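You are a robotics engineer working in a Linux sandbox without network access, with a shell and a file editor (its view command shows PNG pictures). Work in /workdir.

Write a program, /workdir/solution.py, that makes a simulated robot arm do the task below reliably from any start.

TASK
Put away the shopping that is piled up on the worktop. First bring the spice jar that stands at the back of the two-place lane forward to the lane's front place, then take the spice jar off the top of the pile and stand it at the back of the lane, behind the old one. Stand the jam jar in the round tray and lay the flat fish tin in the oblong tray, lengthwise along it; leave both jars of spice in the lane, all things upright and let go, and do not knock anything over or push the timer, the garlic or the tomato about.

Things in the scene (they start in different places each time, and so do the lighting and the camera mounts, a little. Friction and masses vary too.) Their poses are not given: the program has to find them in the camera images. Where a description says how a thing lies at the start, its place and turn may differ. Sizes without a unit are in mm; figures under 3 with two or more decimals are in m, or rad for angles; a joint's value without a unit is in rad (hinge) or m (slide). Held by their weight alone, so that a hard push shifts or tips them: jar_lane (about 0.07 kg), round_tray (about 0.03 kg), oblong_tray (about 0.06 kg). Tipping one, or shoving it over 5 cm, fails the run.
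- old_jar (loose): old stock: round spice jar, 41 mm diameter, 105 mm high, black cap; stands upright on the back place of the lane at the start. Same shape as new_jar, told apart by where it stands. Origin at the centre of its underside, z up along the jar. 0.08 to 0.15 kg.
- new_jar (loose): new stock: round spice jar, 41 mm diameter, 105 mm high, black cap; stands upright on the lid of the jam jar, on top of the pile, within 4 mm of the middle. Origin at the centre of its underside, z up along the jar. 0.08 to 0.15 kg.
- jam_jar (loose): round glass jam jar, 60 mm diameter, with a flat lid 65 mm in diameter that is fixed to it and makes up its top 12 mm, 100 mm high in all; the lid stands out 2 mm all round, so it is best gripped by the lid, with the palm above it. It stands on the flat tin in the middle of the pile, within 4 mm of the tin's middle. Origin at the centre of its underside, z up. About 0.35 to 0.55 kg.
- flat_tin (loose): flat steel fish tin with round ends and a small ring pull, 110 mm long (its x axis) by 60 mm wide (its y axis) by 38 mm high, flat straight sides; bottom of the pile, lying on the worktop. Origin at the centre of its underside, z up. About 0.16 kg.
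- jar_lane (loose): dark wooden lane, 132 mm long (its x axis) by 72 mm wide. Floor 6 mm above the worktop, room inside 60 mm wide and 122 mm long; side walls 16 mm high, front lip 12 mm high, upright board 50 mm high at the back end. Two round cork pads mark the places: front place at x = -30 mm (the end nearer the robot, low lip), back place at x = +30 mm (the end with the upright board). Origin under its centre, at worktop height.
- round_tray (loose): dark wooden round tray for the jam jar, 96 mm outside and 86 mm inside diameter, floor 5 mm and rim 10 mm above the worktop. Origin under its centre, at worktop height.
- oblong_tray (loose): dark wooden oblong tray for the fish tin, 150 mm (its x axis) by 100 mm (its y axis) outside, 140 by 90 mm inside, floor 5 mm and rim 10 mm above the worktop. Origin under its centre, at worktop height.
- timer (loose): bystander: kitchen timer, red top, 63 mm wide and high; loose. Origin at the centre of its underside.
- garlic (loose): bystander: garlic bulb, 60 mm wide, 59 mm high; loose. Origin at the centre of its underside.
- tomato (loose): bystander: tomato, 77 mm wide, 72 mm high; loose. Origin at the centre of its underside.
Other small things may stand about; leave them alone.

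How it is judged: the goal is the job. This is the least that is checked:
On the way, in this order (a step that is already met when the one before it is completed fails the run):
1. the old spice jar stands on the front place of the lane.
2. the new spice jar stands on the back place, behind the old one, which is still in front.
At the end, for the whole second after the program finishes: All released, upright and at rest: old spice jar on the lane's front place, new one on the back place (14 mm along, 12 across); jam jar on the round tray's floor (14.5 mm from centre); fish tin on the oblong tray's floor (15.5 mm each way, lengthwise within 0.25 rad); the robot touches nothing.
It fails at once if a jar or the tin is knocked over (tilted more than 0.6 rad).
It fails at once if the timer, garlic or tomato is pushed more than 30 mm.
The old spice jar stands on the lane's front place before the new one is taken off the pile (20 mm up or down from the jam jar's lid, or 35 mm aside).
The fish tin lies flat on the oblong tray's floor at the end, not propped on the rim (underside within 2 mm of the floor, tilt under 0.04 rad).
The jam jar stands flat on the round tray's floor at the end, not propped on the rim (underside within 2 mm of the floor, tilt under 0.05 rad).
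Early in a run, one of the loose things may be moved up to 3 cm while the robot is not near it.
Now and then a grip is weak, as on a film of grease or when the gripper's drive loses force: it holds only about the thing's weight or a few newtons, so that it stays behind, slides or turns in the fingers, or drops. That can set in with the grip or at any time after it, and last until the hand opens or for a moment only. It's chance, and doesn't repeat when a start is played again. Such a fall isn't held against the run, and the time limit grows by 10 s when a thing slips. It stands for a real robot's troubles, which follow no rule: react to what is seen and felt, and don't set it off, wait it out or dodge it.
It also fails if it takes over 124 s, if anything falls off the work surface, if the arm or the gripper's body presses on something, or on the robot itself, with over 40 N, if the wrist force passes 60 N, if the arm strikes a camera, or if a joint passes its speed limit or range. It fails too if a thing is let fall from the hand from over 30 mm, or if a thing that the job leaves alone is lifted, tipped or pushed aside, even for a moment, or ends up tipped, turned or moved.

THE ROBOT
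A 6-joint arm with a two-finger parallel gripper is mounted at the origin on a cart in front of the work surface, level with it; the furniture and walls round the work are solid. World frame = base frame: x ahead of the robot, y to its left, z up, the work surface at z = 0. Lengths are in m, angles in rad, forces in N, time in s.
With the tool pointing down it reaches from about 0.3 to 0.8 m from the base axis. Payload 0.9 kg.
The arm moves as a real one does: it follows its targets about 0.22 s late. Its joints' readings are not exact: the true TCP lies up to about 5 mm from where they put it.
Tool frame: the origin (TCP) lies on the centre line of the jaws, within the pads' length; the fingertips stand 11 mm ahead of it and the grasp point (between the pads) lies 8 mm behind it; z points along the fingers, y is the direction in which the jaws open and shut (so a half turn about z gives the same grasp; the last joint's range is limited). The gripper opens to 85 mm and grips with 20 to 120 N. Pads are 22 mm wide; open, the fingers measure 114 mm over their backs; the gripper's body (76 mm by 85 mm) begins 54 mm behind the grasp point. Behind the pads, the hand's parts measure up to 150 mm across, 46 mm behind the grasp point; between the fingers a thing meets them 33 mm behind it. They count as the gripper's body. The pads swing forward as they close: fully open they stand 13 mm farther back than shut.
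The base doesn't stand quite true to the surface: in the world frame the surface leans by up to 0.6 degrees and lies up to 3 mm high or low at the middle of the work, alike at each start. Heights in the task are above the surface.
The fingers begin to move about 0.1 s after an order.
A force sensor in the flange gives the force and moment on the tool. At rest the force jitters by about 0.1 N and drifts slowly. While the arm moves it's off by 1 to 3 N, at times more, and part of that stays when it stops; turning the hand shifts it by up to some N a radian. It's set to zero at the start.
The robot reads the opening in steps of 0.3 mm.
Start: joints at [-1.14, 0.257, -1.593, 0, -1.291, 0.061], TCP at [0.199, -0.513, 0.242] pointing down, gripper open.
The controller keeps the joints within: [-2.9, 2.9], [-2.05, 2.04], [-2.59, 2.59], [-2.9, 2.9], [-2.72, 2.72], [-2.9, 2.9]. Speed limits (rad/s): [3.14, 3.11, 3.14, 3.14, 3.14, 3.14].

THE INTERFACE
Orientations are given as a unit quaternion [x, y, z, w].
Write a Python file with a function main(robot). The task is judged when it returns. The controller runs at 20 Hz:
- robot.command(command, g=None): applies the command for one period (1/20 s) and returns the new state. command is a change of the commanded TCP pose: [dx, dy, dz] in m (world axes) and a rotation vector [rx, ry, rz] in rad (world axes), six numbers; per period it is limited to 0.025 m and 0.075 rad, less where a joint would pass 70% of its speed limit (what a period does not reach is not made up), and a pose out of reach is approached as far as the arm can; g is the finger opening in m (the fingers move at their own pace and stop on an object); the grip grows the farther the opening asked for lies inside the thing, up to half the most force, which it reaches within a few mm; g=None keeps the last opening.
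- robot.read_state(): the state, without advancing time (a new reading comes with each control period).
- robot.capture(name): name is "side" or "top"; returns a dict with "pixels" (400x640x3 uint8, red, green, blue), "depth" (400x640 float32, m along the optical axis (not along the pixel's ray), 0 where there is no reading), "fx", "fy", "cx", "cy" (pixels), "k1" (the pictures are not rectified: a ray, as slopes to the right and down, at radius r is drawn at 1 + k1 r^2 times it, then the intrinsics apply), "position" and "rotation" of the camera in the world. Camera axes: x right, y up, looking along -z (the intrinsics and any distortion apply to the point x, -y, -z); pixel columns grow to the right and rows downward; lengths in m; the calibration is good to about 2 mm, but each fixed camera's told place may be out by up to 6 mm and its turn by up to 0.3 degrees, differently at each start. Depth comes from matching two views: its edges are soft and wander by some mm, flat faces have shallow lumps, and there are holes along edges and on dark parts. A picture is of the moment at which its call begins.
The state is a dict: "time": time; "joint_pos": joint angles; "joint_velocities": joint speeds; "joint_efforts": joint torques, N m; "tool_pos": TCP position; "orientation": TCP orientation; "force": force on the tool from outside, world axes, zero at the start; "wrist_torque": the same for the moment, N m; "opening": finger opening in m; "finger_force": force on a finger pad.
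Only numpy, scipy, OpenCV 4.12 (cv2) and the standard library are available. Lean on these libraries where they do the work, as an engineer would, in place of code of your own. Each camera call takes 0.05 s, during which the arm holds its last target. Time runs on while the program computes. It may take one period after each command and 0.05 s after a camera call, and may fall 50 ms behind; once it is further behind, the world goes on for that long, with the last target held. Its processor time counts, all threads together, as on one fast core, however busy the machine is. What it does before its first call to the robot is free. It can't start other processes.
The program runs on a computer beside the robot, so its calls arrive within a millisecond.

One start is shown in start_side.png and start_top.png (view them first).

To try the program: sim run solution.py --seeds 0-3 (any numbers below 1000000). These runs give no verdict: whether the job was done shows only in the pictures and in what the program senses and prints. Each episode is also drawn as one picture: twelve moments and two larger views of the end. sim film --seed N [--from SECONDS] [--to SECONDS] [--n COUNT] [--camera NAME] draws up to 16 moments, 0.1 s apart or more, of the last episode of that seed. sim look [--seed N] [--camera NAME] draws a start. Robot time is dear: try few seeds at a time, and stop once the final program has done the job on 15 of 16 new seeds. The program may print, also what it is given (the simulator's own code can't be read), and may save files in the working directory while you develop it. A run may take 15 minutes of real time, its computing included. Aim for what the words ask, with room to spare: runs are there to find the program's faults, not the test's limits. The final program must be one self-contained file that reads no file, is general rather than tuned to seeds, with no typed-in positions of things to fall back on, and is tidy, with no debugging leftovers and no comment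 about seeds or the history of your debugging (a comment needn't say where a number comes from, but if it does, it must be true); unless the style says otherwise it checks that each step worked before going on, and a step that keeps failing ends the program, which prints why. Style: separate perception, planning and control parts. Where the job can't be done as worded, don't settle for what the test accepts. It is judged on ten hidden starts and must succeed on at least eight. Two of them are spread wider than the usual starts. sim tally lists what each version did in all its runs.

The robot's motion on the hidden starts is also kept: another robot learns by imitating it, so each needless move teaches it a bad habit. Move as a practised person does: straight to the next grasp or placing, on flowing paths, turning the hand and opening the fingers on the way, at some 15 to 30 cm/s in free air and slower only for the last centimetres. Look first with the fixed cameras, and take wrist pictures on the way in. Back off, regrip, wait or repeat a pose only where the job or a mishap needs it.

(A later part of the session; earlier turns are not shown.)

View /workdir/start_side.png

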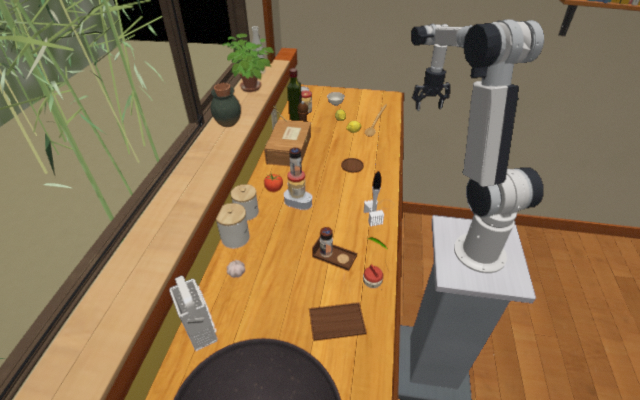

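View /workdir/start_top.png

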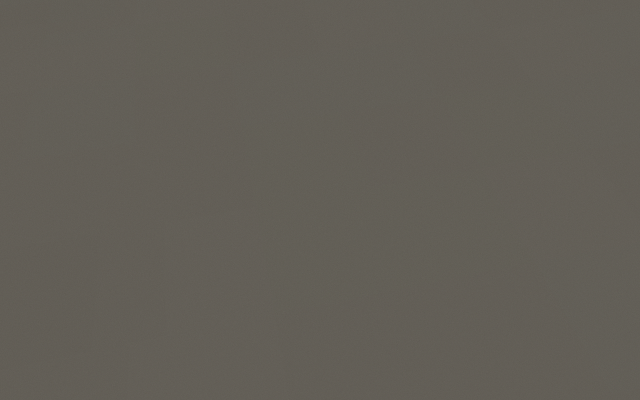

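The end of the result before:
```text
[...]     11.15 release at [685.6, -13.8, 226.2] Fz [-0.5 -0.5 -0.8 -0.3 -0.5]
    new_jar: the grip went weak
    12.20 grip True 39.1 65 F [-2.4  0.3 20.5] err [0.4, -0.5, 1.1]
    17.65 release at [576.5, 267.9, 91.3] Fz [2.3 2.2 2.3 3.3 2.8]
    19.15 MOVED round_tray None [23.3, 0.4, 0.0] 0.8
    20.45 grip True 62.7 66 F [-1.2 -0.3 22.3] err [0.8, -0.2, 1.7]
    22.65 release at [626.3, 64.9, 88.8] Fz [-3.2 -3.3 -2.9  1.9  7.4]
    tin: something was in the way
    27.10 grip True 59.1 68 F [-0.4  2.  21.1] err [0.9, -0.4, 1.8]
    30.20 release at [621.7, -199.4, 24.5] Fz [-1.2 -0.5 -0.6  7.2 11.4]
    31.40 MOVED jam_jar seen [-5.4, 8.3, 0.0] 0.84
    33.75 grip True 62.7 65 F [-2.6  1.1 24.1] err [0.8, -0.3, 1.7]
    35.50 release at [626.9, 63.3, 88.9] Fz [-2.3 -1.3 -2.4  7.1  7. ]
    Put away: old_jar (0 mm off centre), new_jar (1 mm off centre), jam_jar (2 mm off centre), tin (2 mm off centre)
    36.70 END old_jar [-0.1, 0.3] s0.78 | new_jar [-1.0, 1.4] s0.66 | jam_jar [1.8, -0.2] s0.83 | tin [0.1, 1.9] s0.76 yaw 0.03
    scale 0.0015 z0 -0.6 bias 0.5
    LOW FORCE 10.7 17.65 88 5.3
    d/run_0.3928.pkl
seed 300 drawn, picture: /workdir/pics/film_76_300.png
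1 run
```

```bash
cd /workdir; cat lg.py; python3 lg.py 0.3928 22.6 28; python3 lg.py 0.3928 | tail -70; cat t11.py
```

```bash
cd /workdir; sim film --seed 300 --from 23.4 --to 27.4 --n 12; ls d | head -100 | tr '\n' ' '; ls *.py
```

```text
import pickle,sys,numpy as np
log,caps,ev=pickle.load(open('d/run_%s.pkl'%sys.argv[1],'rb'))
rs=list(map(float,sys.argv[2:]));p=log[0][2]['tool_pos'].copy()
for c,g,s in log:
    p=p+c[:3]
    if any(a<=s['time']<=b for a,b in zip(rs[::2],rs[1::2])): print('%.2f'%s['time'],np.round(s['tool_pos']*1e3,1),'lead',np.round((p-s['tool_pos'])*1e3,1),'F',np.round(s['force'],1),'M',np.round(s['wrist_torque'],2),'g %.1f o %.1f ff %.1f'%(g*1e3,s['opening']*1e3,s['finger_force']))
if not rs:
    for e in ev:print(*e)
22.60 [630.4  70.5  86.3] lead [-0.1 -0.1 -3. ] F [ 0.  -0.6  1.9] M [-0.01  0.05 -0.  ] g 51.0 o 62.7 ff 66.6
22.65 [630.5  70.5  86.3] lead [ 0.  -0.3  0.3] F [-1.4 -1.3  7.4] M [-0.05  0.29 -0.03] g 51.0 o 62.7 ff 67.1
22.70 [630.7  70.5  86.3] lead [-0.2 -0.2  0.3] F [-1.  -0.8  6.7] M [-0.02  0.24 -0.01] g 85.0 o 62.7 ff 67.1
22.75 [630.7  70.5  86.3] lead [-0.2 -0.2  0.3] F [-1.2 -1.   6.8] M [-0.01  0.25 -0.01] g 85.0 o 62.7 ff 67.1
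22.80 [630.7  70.5  86.1] lead [-0.2 -0.2  0.5] F [ 1.8 -0.7  1.4] M [ 0.04 -0.02 -0.03] g 85.0 o 68.5 ff 0.0
22.85 [630.6  70.5  86.1] lead [-0.1 -0.2  0.9] F [ 1.  -0.1  1.1] M [ 0.03 -0.02 -0.02] g 85.0 o 75.3 ff 0.0
22.90 [630.6  70.5  86.1] lead [-0.1 -0.2  2.2] F [ 0.7 -0.4  0.7] M [ 0.03  0.01 -0.01] g 85.0 o 81.7 ff 0.0
22.95 [630.6  70.5  86.1] lead [-0.1 -0.2  5. ] F [ 0.8 -0.3  0.7] M [ 0.02  0.01 -0.02] g 85.0 o 84.9 ff 0.0
23.00 [630.6  70.5  86.1] lead [-0.  -0.3  9.8] F [0.7 0.  0.8] M [ 0.03 -0.01 -0.03] g 85.0 o 84.9 ff 0.0
23.05 [629.7  70.4  86.1] lead [ 0.9 -0.2 16.9] F [0.1 0.3 0.6] M [ 0.01 -0.01 -0.  ] g 85.0 o 84.9 ff 0.0
23.10 [628.4  70.1  86.6] lead [ 2.4 -0.1 25.4] F [ 0.9 -0.4 -1.2] M [ 0.01  0.02 -0.03] g 85.0 o 84.9 ff 0.0
23.15 [627.7  70.   89.5] lead [ 3.5 -0.5 32.2] F [ 0.4  0.6 -1.3] M [-0.    0.02 -0.02] g 85.0 o 84.9 ff 0.0
23.20 [628.   70.1  95.2] lead [ 4.2 -1.9 35.3] F [-0.5  0.4 -2.9] M [-0.02  0.01 -0.03] g 85.0 o 84.9 ff 0.0
23.25 [629.   70.2 103. ] lead [ 5.1 -4.4 34.3] F [ 0.9  1.2 -2.2] M [-0.02  0.02 -0.05] g 85.0 o 84.9 ff 0.0
23.30 [630.2  70.3 111.9] lead [ 6.3 -7.8 29.9] F [ 0.6 -1.1 -1.9] M [-0.04  0.01 -0.01] g 85.0 o 84.9 ff 0.0
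23.35 [631.8  70.2 120.6] lead [  8.  -11.8  23.3] F [0.3 0.3 0.4] M [ 0.01  0.01 -0.03] g 85.0 o 84.9 ff 0.0
23.40 [633.6  69.2 128.3] lead [  9.7 -15.5  16.2] F [ 0.3 -0.2  1.6] M [ 0.03  0.02 -0.02] g 85.0 o 84.9 ff 0.0
23.45 [635.8  67.  134.2] lead [ 11.3 -18.3  10.3] F [1.7 0.6 0.8] M [ 0.02  0.02 -0.04] g 85.0 o 84.9 ff 0.0
23.50 [638.3  64.  138.7] lead [ 14.5 -22.7   5.8] F [ 0.6 -0.1 -0.6] M [-0.01  0.02 -0.04] g 85.0 o 84.9 ff 0.0
23.60 [645.1  55.9 146.2] lead [ 13.3 -22.   -1.8] F [1.5 0.1 0.7] M [-0.01  0.   -0.02] g 85.0 o 84.9 ff 0.0
23.65 [648.4  51.6 147.8] lead [ 13.8 -22.6  -3.5] F [0.7 0.7 0.7] M [ 0.01  0.02 -0.02] g 85.0 o 84.9 ff 0.0
23.70 [651.7  47.1 148.5] lead [ 14.3 -23.   -4.3] F [-0.9  1.4 -0. ] M [-0.01  0.01 -0.03] g 85.0 o 84.9 ff 0.0
23.75 [655.2  42.3 148.8] lead [ 14.6 -23.2  -4.6] F [-0.3  1.4  0.3] M [-0.02  0.   -0.03] g 85.0 o 84.9 ff 0.0
23.80 [658.9  37.5 149. ] lead [ 14.7 -23.3  -4.8] F [ 1.   0.4 -0.6] M [-0.    0.01 -0.03] g 85.0 o 84.9 ff 0.0
23.85 [662.6  32.5 149. ] lead [ 14.7 -23.3  -4.9] F [-0.1 -0.5  0. ] M [-0.01  0.01 -0.02] g 85.0 o 84.9 ff 0.0
23.90 [666.4  27.6 149. ] lead [ 14.7 -23.2  -5.2] F [-0.   0.7  0.4] M [ 0.01  0.02 -0.03] g 85.0 o 84.9 ff 0.0
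23.95 [670.2  22.6 149. ] lead [ 14.3 -22.6  -6.7] F [ 0.1  0.4 -0.8] M [-0.01  0.01 -0.03] g 85.0 o 84.9 ff 0.0
24.00 [674.   17.7 148.9] lead [ 13.2 -21.3 -10.2] F [-0.3  0.6 -0.6] M [-0.    0.01 -0.03] g 85.0 o 84.9 ff 0.0
24.05 [677.7  12.9 148.5] lead [ 12.1 -20.  -20.4] F [-0.   0.3 -0.1] M [-0.01  0.01 -0.03] g 85.0 o 84.9 ff 0.0
24.15 [683.9   4.3 143.9] lead [  7.  -12.9 -31.7] F [0.2 1.2 0.6] M [-0.04 -0.02 -0.03] g 85.0 o 84.9 ff 0.0
24.20 [685.6   1.  139.6] lead [  5.2  -9.6 -40.1] F [0.7 0.2 1.1] M [-0.01  0.05 -0.04] g 85.0 o 84.9 ff 0.0
24.25 [687.6  -1.5 133.5] lead [  2.8  -6.9 -46.9] F [1.4 0.8 1.1] M [-0.02  0.02 -0.03] g 85.0 o 84.9 ff 0.0
24.30 [690.   -3.2 125.9] lead [  0.3  -5.1 -51.5] F [ 0.6  1.1 -0.3] M [-0.02  0.03 -0.02] g 85.0 o 84.9 ff 0.0
24.35 [692.3  -4.3 117.1] lead [ -2.1  -4.  -53.7] F [0.9 0.2 0.5] M [-0.02 -0.01 -0.04] g 85.0 o 84.9 ff 0.0
24.40 [693.2  -5.  106.5] lead [ -3.1  -3.3 -52.9] F [ 1.2  0.8 -0.1] M [-0.02  0.01 -0.06] g 74.0 o 84.9 ff 0.0
24.45 [693.4  -5.4  95.2] lead [ -3.4  -2.9 -50. ] F [ 0.4  0.9 -0.7] M [-0.01  0.03 -0.04] g 74.0 o 84.9 ff 0.0
24.50 [693.3  -5.6  84.1] lead [ -3.4  -2.6 -46. ] F [0.5 1.2 0.8] M [ 0.01  0.02 -0.03] g 74.0 o 79.5 ff 0.0
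24.55 [693.2  -5.7  73.8] lead [ -3.3  -2.5 -41.5] F [ 0.4  2.2 -0.3] M [-0.01  0.03 -0.04] g 74.0 o 74.3 ff 0.0
24.60 [693.1  -5.7  64.3] lead [ -3.3  -2.4 -37.1] F [0.5 0.9 0.5] M [ 0.01  0.03 -0.03] g 74.0 o 74.0 ff 0.0
24.65 [693.3  -6.   56.1] lead [ -3.4  -2.1 -32.9] F [ 1.6 -8.1 33.8] M [0.79 1.35 0.2 ] g 74.0 o 74.0 ff 8.9
24.70 [693.8  -6.6  49.2] lead [-1.4 -0.2 -2.2] F [1.5 0.4 2.4] M [-0.08 -0.03 -0.04] g 74.0 o 74.0 ff 0.0
24.75 [692.4  -6.8  42.6] lead [0.  0.  4.8] F [ 1.4  2.1 -0.9] M [-0.01  0.   -0.04] g 85.0 o 74.0 ff 0.0
24.80 [691.5  -6.8  40.3] lead [0.9 0.  8.3] F [ 2.6  2.1 -0.2] M [-0.01  0.01 -0.05] g 85.0 o 74.0 ff 0.0
24.85 [691.2  -6.8  40.4] lead [ 1.2  0.  11. ] F [1.4 1.7 0.2] M [ 0.01 -0.01 -0.06] g 85.0 o 79.8 ff 0.0
24.90 [690.3  -6.9  40.8] lead [ 2.1  0.1 15.2] F [ 2.1  1.7 -0.1] M [-0.02 -0.02 -0.05] g 85.0 o 84.6 ff 0.0
24.95 [689.9  -6.9  42.6] lead [ 2.6  0.1 20.4] F [ 0.7  1.6 -0.4] M [-0.    0.03 -0.04] g 85.0 o 84.9 ff 0.0
25.00 [690.2  -7.   46. ] lead [ 2.3  0.1 26.3] F [ 1.3  1.7 -1.8] M [-0.02 -0.   -0.04] g 85.0 o 84.9 ff 0.0
25.05 [690.7  -7.   50.8] lead [ 1.9  0.1 32.5] F [ 1.4  1.  -1.1] M [-0.01  0.01 -0.04] g 85.0 o 84.9 ff 0.0
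25.10 [691.1  -7.   57.3] lead [ 1.6 -0.  38. ] F [ 0.5  1.9 -0.6] M [ 0.    0.01 -0.03] g 85.0 o 84.9 ff 0.0
25.15 [691.5  -7.   65.3] lead [ 1.2 -0.  42.2] F [ 0.2  2.4 -2. ] M [-0.02 -0.01 -0.04] g 85.0 o 84.9 ff 0.0
25.20 [692.   -7.   74.8] lead [ 0.8 -0.  44.2] F [ 1.1  0.7 -1. ] M [-0.01  0.01 -0.02] g 85.0 o 84.9 ff 0.0
25.25 [692.5  -7.1  85.2] lead [ 0.4 -0.  43.5] F [ 1.1  2.  -0.2] M [-0.02  0.   -0.03] g 85.0 o 84.9 ff 0.0
25.30 [692.9  -7.2  96.1] lead [ 0.1 -0.  39.9] F [0.6 1.1 1.1] M [-0.01  0.01 -0.05] g 85.0 o 84.9 ff 0.0
25.35 [693.2  -7.2 106.8] lead [-0.3  0.  34.1] F [-0.2  1.2 -0.1] M [-0.01 -0.01 -0.02] g 85.0 o 84.9 ff 0.0
25.40 [693.5  -7.2 116.7] lead [-0.5  0.  27. ] F [0.8 1.9 0.1] M [-0.02  0.   -0.04] g 85.0 o 84.9 ff 0.0
25.45 [693.7  -7.2 125.3] lead [-0.7  0.  19.6] F [0.2 0.7 0.5] M [-0.01 -0.01 -0.02] g 85.0 o 84.9 ff 0.0
25.50 [693.8  -7.3 132. ] lead [-0.8  0.1 13.2] F [0.5 1.8 0.1] M [-0.02  0.   -0.03] g 85.0 o 84.9 ff 0.0
25.55 [693.7  -7.3 136.8] lead [-0.7  0.1  8.3] F [0.5 1.5 0.1] M [-0.01  0.01 -0.02] g 85.0 o 84.9 ff 0.0
25.65 [693.3  -7.2 141.7] lead [-0.4 -0.1  3.2] F [ 1.   1.5 -0.3] M [-0.02 -0.   -0.05] g 85.0 o 84.9 ff 0.0
25.70 [693.   -7.2 142.7] lead [-0.6 -0.2  1.2] F [0.8 0.8 0. ] M [-0.01  0.01 -0.01] g 85.0 o 84.9 ff 0.0
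25.75 [692.8  -7.3 143.2] lead [-0.9 -0.4 -1.6] F [ 0.7  0.8 -0.2] M [-0.    0.   -0.02] g 85.0 o 84.9 ff 0.0
25.80 [692.8  -7.3 143.4] lead [-1.3 -0.6 -6. ] F [ 0.9  1.  -0.3] M [-0.    0.   -0.04] g 85.0 o 84.9 ff 0.0
25.85 [692.8  -7.4 143.5] lead [ -1.9  -0.7 -12.6] F [ 0.7  1.  -0.2] M [-0.02  0.01 -0.04] g 85.0 o 84.9 ff 0.0
25.90 [692.9  -7.6 143.3] lead [ -2.4  -0.7 -21.4] F [1.2 0.5 0.4] M [-0.01  0.02 -0.03] g 85.0 o 84.9 ff 0.0
25.95 [693.4  -7.7 141.6] lead [ -3.1  -0.6 -30.6] F [ 1.4 -0.   0.2] M [-0.   -0.02 -0.02] g 85.0 o 84.9 ff 0.0
26.00 [693.5  -7.9 138.3] lead [ -3.3  -0.4 -39.4] F [0.3 0.4 1.2] M [-0.01  0.01 -0.02] g 85.0 o 84.9 ff 0.0
26.05 [693.3  -8.  132.2] lead [ -3.1  -0.2 -45.8] F [1.1 0.9 1.4] M [-0.01  0.03 -0.04] g 85.0 o 84.9 ff 0.0
26.10 [692.9  -8.1 123.2] lead [ -2.8  -0.1 -48.9] F [0.3 0.6 0.4] M [-0.    0.03 -0.03] g 85.0 o 84.9 ff 0.0
26.15 [692.3  -8.2 112.6] lead [ -2.3   0.  -49.4] F [-0.4  2.3  0.3] M [-0.    0.03 -0.05] g 85.0 o 84.9 ff 0.0
26.20 [691.9  -8.2 101.4] lead [ -2.    0.1 -48. ] F [0.6 0.5 1.8] M [ 0.    0.04 -0.04] g 85.0 o 84.9 ff 0.0
26.25 [691.7  -8.2  90.2] lead [ -1.8   0.1 -45.2] F [-0.2  1.1  0.8] M [ 0.01  0.04 -0.04] g 85.0 o 84.9 ff 0.0
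26.30 [691.4  -8.2  79.2] lead [ -1.6   0.2 -41.3] F [0.7 0.5 0.4] M [-0.    0.03 -0.02] g 74.0 o 84.9 ff 0.0
26.35 [691.2  -8.2  69. ] lead [ -1.4   0.2 -37. ] F [-0.6  1.8  0.3] M [-0.01  0.04 -0.04] g 74.0 o 84.9 ff 0.0
26.40 [691.   -8.2  59.6] lead [ -1.2   0.2 -32.6] F [0.6 2.3 1.7] M [ 0.    0.04 -0.04] g 74.0 o 79.5 ff 0.0
26.45 [690.9  -8.2  51.2] lead [ -1.1   0.3 -28.2] F [1.5 1.2 0.8] M [ 0.02  0.02 -0.04] g 74.0 o 74.3 ff 0.0
26.50 [690.6  -8.2  43.6] lead [ -0.9   0.3 -23.8] F [2.  0.6 0.6] M [ 0.02  0.04 -0.04] g 74.0 o 74.0 ff 0.0
26.55 [690.4  -8.3  37. ] lead [ -0.7   0.3 -19.4] F [1.1 1.3 0.3] M [-0.    0.04 -0.05] g 74.0 o 74.0 ff 0.0
26.60 [690.2  -8.3  31.4] lead [ -0.5   0.3 -15.3] F [ 1.   0.4 -0.4] M [-0.01  0.01 -0.05] g 74.0 o 74.0 ff 0.0
26.65 [690.1  -8.3  26.9] lead [ -0.3   0.3 -11.6] F [0.4 0.6 0.1] M [ 0.    0.03 -0.03] g 74.0 o 74.0 ff 0.0
26.70 [690.   -8.3  23.4] lead [-0.2  0.3 -8.3] F [-0.2  1.6  0.2] M [ 0.    0.01 -0.02] g 74.0 o 74.0 ff 0.0
26.75 [689.9  -8.3  20.8] lead [-0.2  0.3 -5.8] F [0.6 0.9 0.7] M [ 0.    0.03 -0.02] g 74.0 o 74.0 ff 0.0
26.80 [689.9  -8.2  19. ] lead [-0.1  0.3 -4. ] F [ 0.1  0.8 -0.5] M [-0.02  0.01 -0.04] g 74.0 o 74.0 ff 0.0
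26.85 [689.9  -8.2  17.9] lead [-0.2  0.2 -2.8] F [0.2 1.5 0.3] M [-0.01  0.02 -0.05] g 74.0 o 74.0 ff 0.0
26.90 [689.9  -8.2  17.1] lead [-0.2  0.2 -2.1] F [0.4 1.3 0.5] M [-0.    0.02 -0.04] g 46.0 o 74.0 ff 0.0
26.95 [690.   -8.2  16.7] lead [-0.2  0.2 -1.6] F [0.3 1.4 0.8] M [ 0.    0.03 -0.03] g 46.0 o 74.0 ff 0.0
27.00 [690.   -8.2  16.4] lead [-0.3  0.2 -1.4] F [0.4 1.6 0.7] M [-0.01  0.03 -0.04] g 46.0 o 68.2 ff 0.0
27.05 [690.   -8.1  16.2] lead [-0.2  0.2 -1.1] F [1.4 1.  0. ] M [-0.04  0.   -0.04] g 46.0 o 61.0 ff 0.0
27.10 [690.5  -8.1  16.6] lead [-0.8  0.2 -1.5] F [-0.4  2.  21.1] M [ 0.33  0.28 -0.03] g 46.0 o 59.1 ff 67.6
27.15 [690.5  -8.1  16.6] lead [-0.8  0.2 -1.3] F [-1.   1.4 22.9] M [ 0.22  0.42 -0.03] g 46.0 o 59.1 ff 67.9
27.20 [690.5  -8.1  16.6] lead [-0.8  0.2 -0.7] F [-0.8  1.6 22.8] M [ 0.22  0.4  -0.03] g 46.0 o 59.1 ff 67.9
27.25 [690.5  -8.1  16.6] lead [-0.7  0.2  0.8] F [-0.9  1.5 23.2] M [ 0.21  0.4  -0.03] g 46.0 o 59.1 ff 67.9
27.30 [690.5  -8.1  16.6] lead [-0.7  0.2  3.2] F [-1.   1.3 23. ] M [ 0.22  0.41 -0.04] g 46.0 o 59.1 ff 67.9
27.35 [690.5  -8.1  16.6] lead [-0.7  0.2  7. ] F [-0.8  1.4 22.4] M [ 0.22  0.39 -0.03] g 46.0 o 59.1 ff 67.9
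27.40 [690.5  -8.1  16.7] lead [-0.7  0.1 12.1] F [2.8 1.3 9.7] M [ 0.09 -0.17 -0.04] g 46.0 o 59.1 ff 66.7
27.45 [689.9  -8.1  16.8] lead [-0.   0.1 18.9] F [ 0.3  1.2 -2.2] M [-0.    0.03 -0.03] g 46.0 o 59.1 ff 65.4
27.50 [688.5  -8.2  17.8] lead [ 1.4  0.1 31.5] F [-0.1  1.3 -2.7] M [-0.01  0.02 -0.03] g 46.0 o 59.1 ff 65.3
27.60 [686.3  -8.3  26.6] lead [ 3.8  0.1 39.5] F [ 0.6  0.7 -1.5] M [ 0.01  0.07 -0.01] g 46.0 o 59.1 ff 65.3
27.65 [686.6  -8.3  34. ] lead [ 3.5  0.  44.7] F [ 1.1  0.9 -2.4] M [-0.01  0.   -0.03] g 46.0 o 59.1 ff 65.3
27.70 [687.4  -8.2  43.3] lead [ 2.8 -0.  48.7] F [ 1.3  0.9 -2.1] M [-0.01  0.01 -0.04] g 46.0 o 59.1 ff 65.3
27.75 [688.3  -8.2  54.2] lead [ 2.  -0.1 51.3] F [ 1.8  1.4 -1.7] M [-0.    0.01 -0.05] g 46.0 o 59.1 ff 65.3
27.80 [688.9  -8.2  65.9] lead [ 1.3 -0.6 52.5] F [ 1.2  0.9 -1.9] M [-0.    0.   -0.03] g 46.0 o 59.1 ff 65.3
27.85 [689.3  -8.1  78. ] lead [ 0.4 -2.2 51.8] F [ 0.3  0.6 -1.6] M [-0.01  0.   -0.02] g 46.0 o 59.1 ff 65.3
27.90 [689.6  -8.1  90.4] lead [-0.9 -5.5 48.5] F [ 1.   1.1 -1.8] M [-0.01 -0.   -0.03] g 46.0 o 59.1 ff 65.3
27.95 [689.7  -8.4 102.7] lead [ -2.7 -10.5  42.4] F [ 0.5  1.1 -0.6] M [ 0.02 -0.   -0.03] g 46.0 o 59.1 ff 65.3
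28.00 [689.6  -9.4 114.2] lead [ -5.  -16.6  33.9] F [-0.   1.6 -0.4] M [ 0.04 -0.   -0.03] g 46.0 o 59.1 ff 65.3
9.20 learn 0.001 0.7
9.20 learn 0.001 -0.2
9.20 learn 0.005 -0.8
9.30 track new_jar hidden [0.0, 0.0, 0.0] 0.73
9.35 track lane None [-0.0, 0.0, 0.0] 0.5
9.40 track old_jar seen [-0.0, -0.0, 0.0] 0.74
12.70 track lane None [-0.0, 0.0, 0.0] 0.5
13.25 track lane None [-0.0, 0.0, 0.0] 0.5
13.80 track lane None [-0.0, 0.0, 0.0] 0.51
14.35 track lane None [-0.0, -0.0, 0.0] 0.5
18.45 learn 0.001 0.0
18.45 learn 0.001 0.2
18.45 learn 0.005 -0.7
18.55 track jam_jar hidden [0.0, 0.0, 0.0] 0.57
18.60 track round_tray None [0.0, 0.0, 0.0] 0.82
18.65 track lane None [0.1, -0.6, 0.0] 0.47
18.70 track new_jar seen [-1.1, 0.2, 0.0] 0.58
19.00 learn 0.001 0.2
19.00 learn 0.001 0.7
19.00 learn 0.005 -3.6
19.10 track jam_jar hidden [0.0, 0.0, 0.0] 0.57
19.15 track round_tray None [23.3, 0.4, 0.0] 0.8
19.20 track lane None [0.0, -0.0, 0.0] 0.45
19.25 track new_jar seen [-0.0, 0.2, 0.0] 0.66
20.95 track round_tray None [0.2, -0.1, 0.0] 0.8
23.50 learn 0.001 0.3
23.50 learn 0.001 -0.1
23.50 learn 0.005 2.0
23.60 track tin seen [0.0, 0.0, 0.0] 0.7
23.65 track oblong_tray None [0.8, -0.1, 0.0] 0.73
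23.70 track round_tray None [0.4, -1.5, 0.0] 0.74
23.75 track jam_jar seen [0.3, 0.0, 0.0] 0.66
24.05 learn 0.001 0.2
24.05 learn 0.001 -0.4
24.05 learn 0.005 -2.2
24.15 track tin seen [-0.7, 0.2, 0.0] 0.65
24.20 track oblong_tray None [-0.5, 0.1, 0.0] 0.74
24.25 track round_tray None [0.1, -0.0, 0.0] 0.69
24.30 track jam_jar seen [-0.7, 0.5, 0.0] 0.82
25.55 track lane None [0.0, 0.0, 0.0] 0.45
25.55 track round_tray None [-0.1, -0.0, 0.0] 0.64
25.55 track oblong_tray None [0.1, -0.2, 0.0] 0.77
25.55 track tin seen [-0.0, 0.2, 0.0] 0.69
27.60 track oblong_tray None [0.0, 0.1, 0.0] 0.75
28.15 track oblong_tray None [0.1, 0.2, 0.0] 0.69
28.70 track oblong_tray None [0.1, -1.0, 0.0] 0.65
31.40 track old_jar seen [0.1, 0.0, 0.0] 0.77
31.40 track new_jar seen [-0.0, -0.0, 0.0] 0.67
31.40 track jam_jar seen [-5.4, 8.3, 0.0] 0.84
31.40 track tin seen [-0.1, 1.5, 0.0] 0.82
31.40 track lane None [-0.0, -0.0, 0.0] 0.45
31.40 track round_tray None [0.0, -0.1, 0.0] 0.61
31.40 track oblong_tray None [-0.8, -0.3, 0.0] 0.64
32.10 learn 0.001 0.2
32.10 learn 0.001 0.1
32.10 learn 0.005 -0.3
32.20 track jam_jar seen [0.0, 0.0, 0.0] 0.83
32.25 track round_tray None [-0.0, -0.0, 0.0] 0.61
32.65 learn 0.001 0.1
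32.65 learn 0.001 -0.2
32.65 learn 0.005 -0.8
32.75 track jam_jar seen [0.0, -0.1, 0.0] 0.84
32.80 track round_tray None [-0.1, 0.1, 0.0] 0.64
36.70 track old_jar seen [-0.0, -0.0, 0.0] 0.78
36.70 track new_jar seen [0.1, 0.1, 0.0] 0.66
36.70 track jam_jar seen [-0.2, 1.3, 0.0] 0.83
36.70 track tin seen [0.2, 0.2, 0.0] 0.76
36.70 track lane None [0.0, -0.0, 0.0] 0.46
36.70 track round_tray None [-1.6, 1.2, 0.0] 0.63
36.70 track oblong_tray None [1.1, -0.2, 0.0] 0.6
import pickle,glob,sys,cv2,numpy as np
ims=[]
for k in sys.argv[1:]:
    f=sorted(glob.glob('d/run_%s_c*.pkl'%k),key=lambda f:__import__('os').path.getmtime(f))[-1]
    c=pickle.load(open(f,'rb'))[-1][1];ims.append(cv2.resize(c['pixels'][90:370,190:420,::-1],None,fx=3,fy=3,interpolation=cv2.INTER_CUBIC))
cv2.imwrite('pics/a.png',np.hstack(ims))
```

```text
picture: /workdir/pics/part_3_300.png
cap_0.3709.pkl cap_0.3722.pkl cap_0.3748.pkl cap_0.3771.pkl cap_0.3841.pkl cap_0.3873.pkl cap_0.3926.pkl cap_0.3971.pkl cap_0.3972.pkl cap_0.3991.pkl cap_0.4024.pkl cap_0.4040.pkl cap_1799215196958.pkl cap_1799215197467.pkl cap_1799215197468.pkl cap_1799215197723.pkl exp1_0.3771.pkl run_0.3695.pkl run_0.3709.pkl run_0.3719.pkl run_0.3719_c0.pkl run_0.3746.pkl run_0.3746_c0.pkl run_0.3760.pkl run_0.3760_c0.pkl run_0.3771.pkl run_0.3771_c0.pkl run_0.3772.pkl run_0.3772_c0.pkl run_0.3796.pkl run_0.3796_c0.pkl run_0.3819.pkl run_0.3819_c0.pkl run_0.3879.pkl run_0.3879_c0.pkl run_0.3893.pkl run_0.3893_c0.pkl run_0.3926.pkl run_0.3928.pkl run_0.3928_c0.pkl run_0.3928_c1.pkl run_0.3976.pkl run_0.3976_c0.pkl run_0.3976_c1.pkl run_0.3991.pkl run_0.3991_c0.pkl run_0.4004.pkl run_0.4004_c0.pkl run_0.4004_c1.pkl run_0.4021.pkl run_0.4021_c0.pkl run_0.4039.pkl run_0.4039_c0.pkl cap.py
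dev.py
devtail.py
exp1.py
inject.py
lg.py
mont.py
p1.py
solution.py
sp.py
t1.py
t10.py
t11.py
t12.py
t13.py
t14.py
t15.py
t16.py
t17.py
t18.py
t2.py
t3.py
t4.py
t5.py
t6.py
t7.py
t8.py
t9.py
v1.py
v2.py
v3.py
v4.py
vis.py
```

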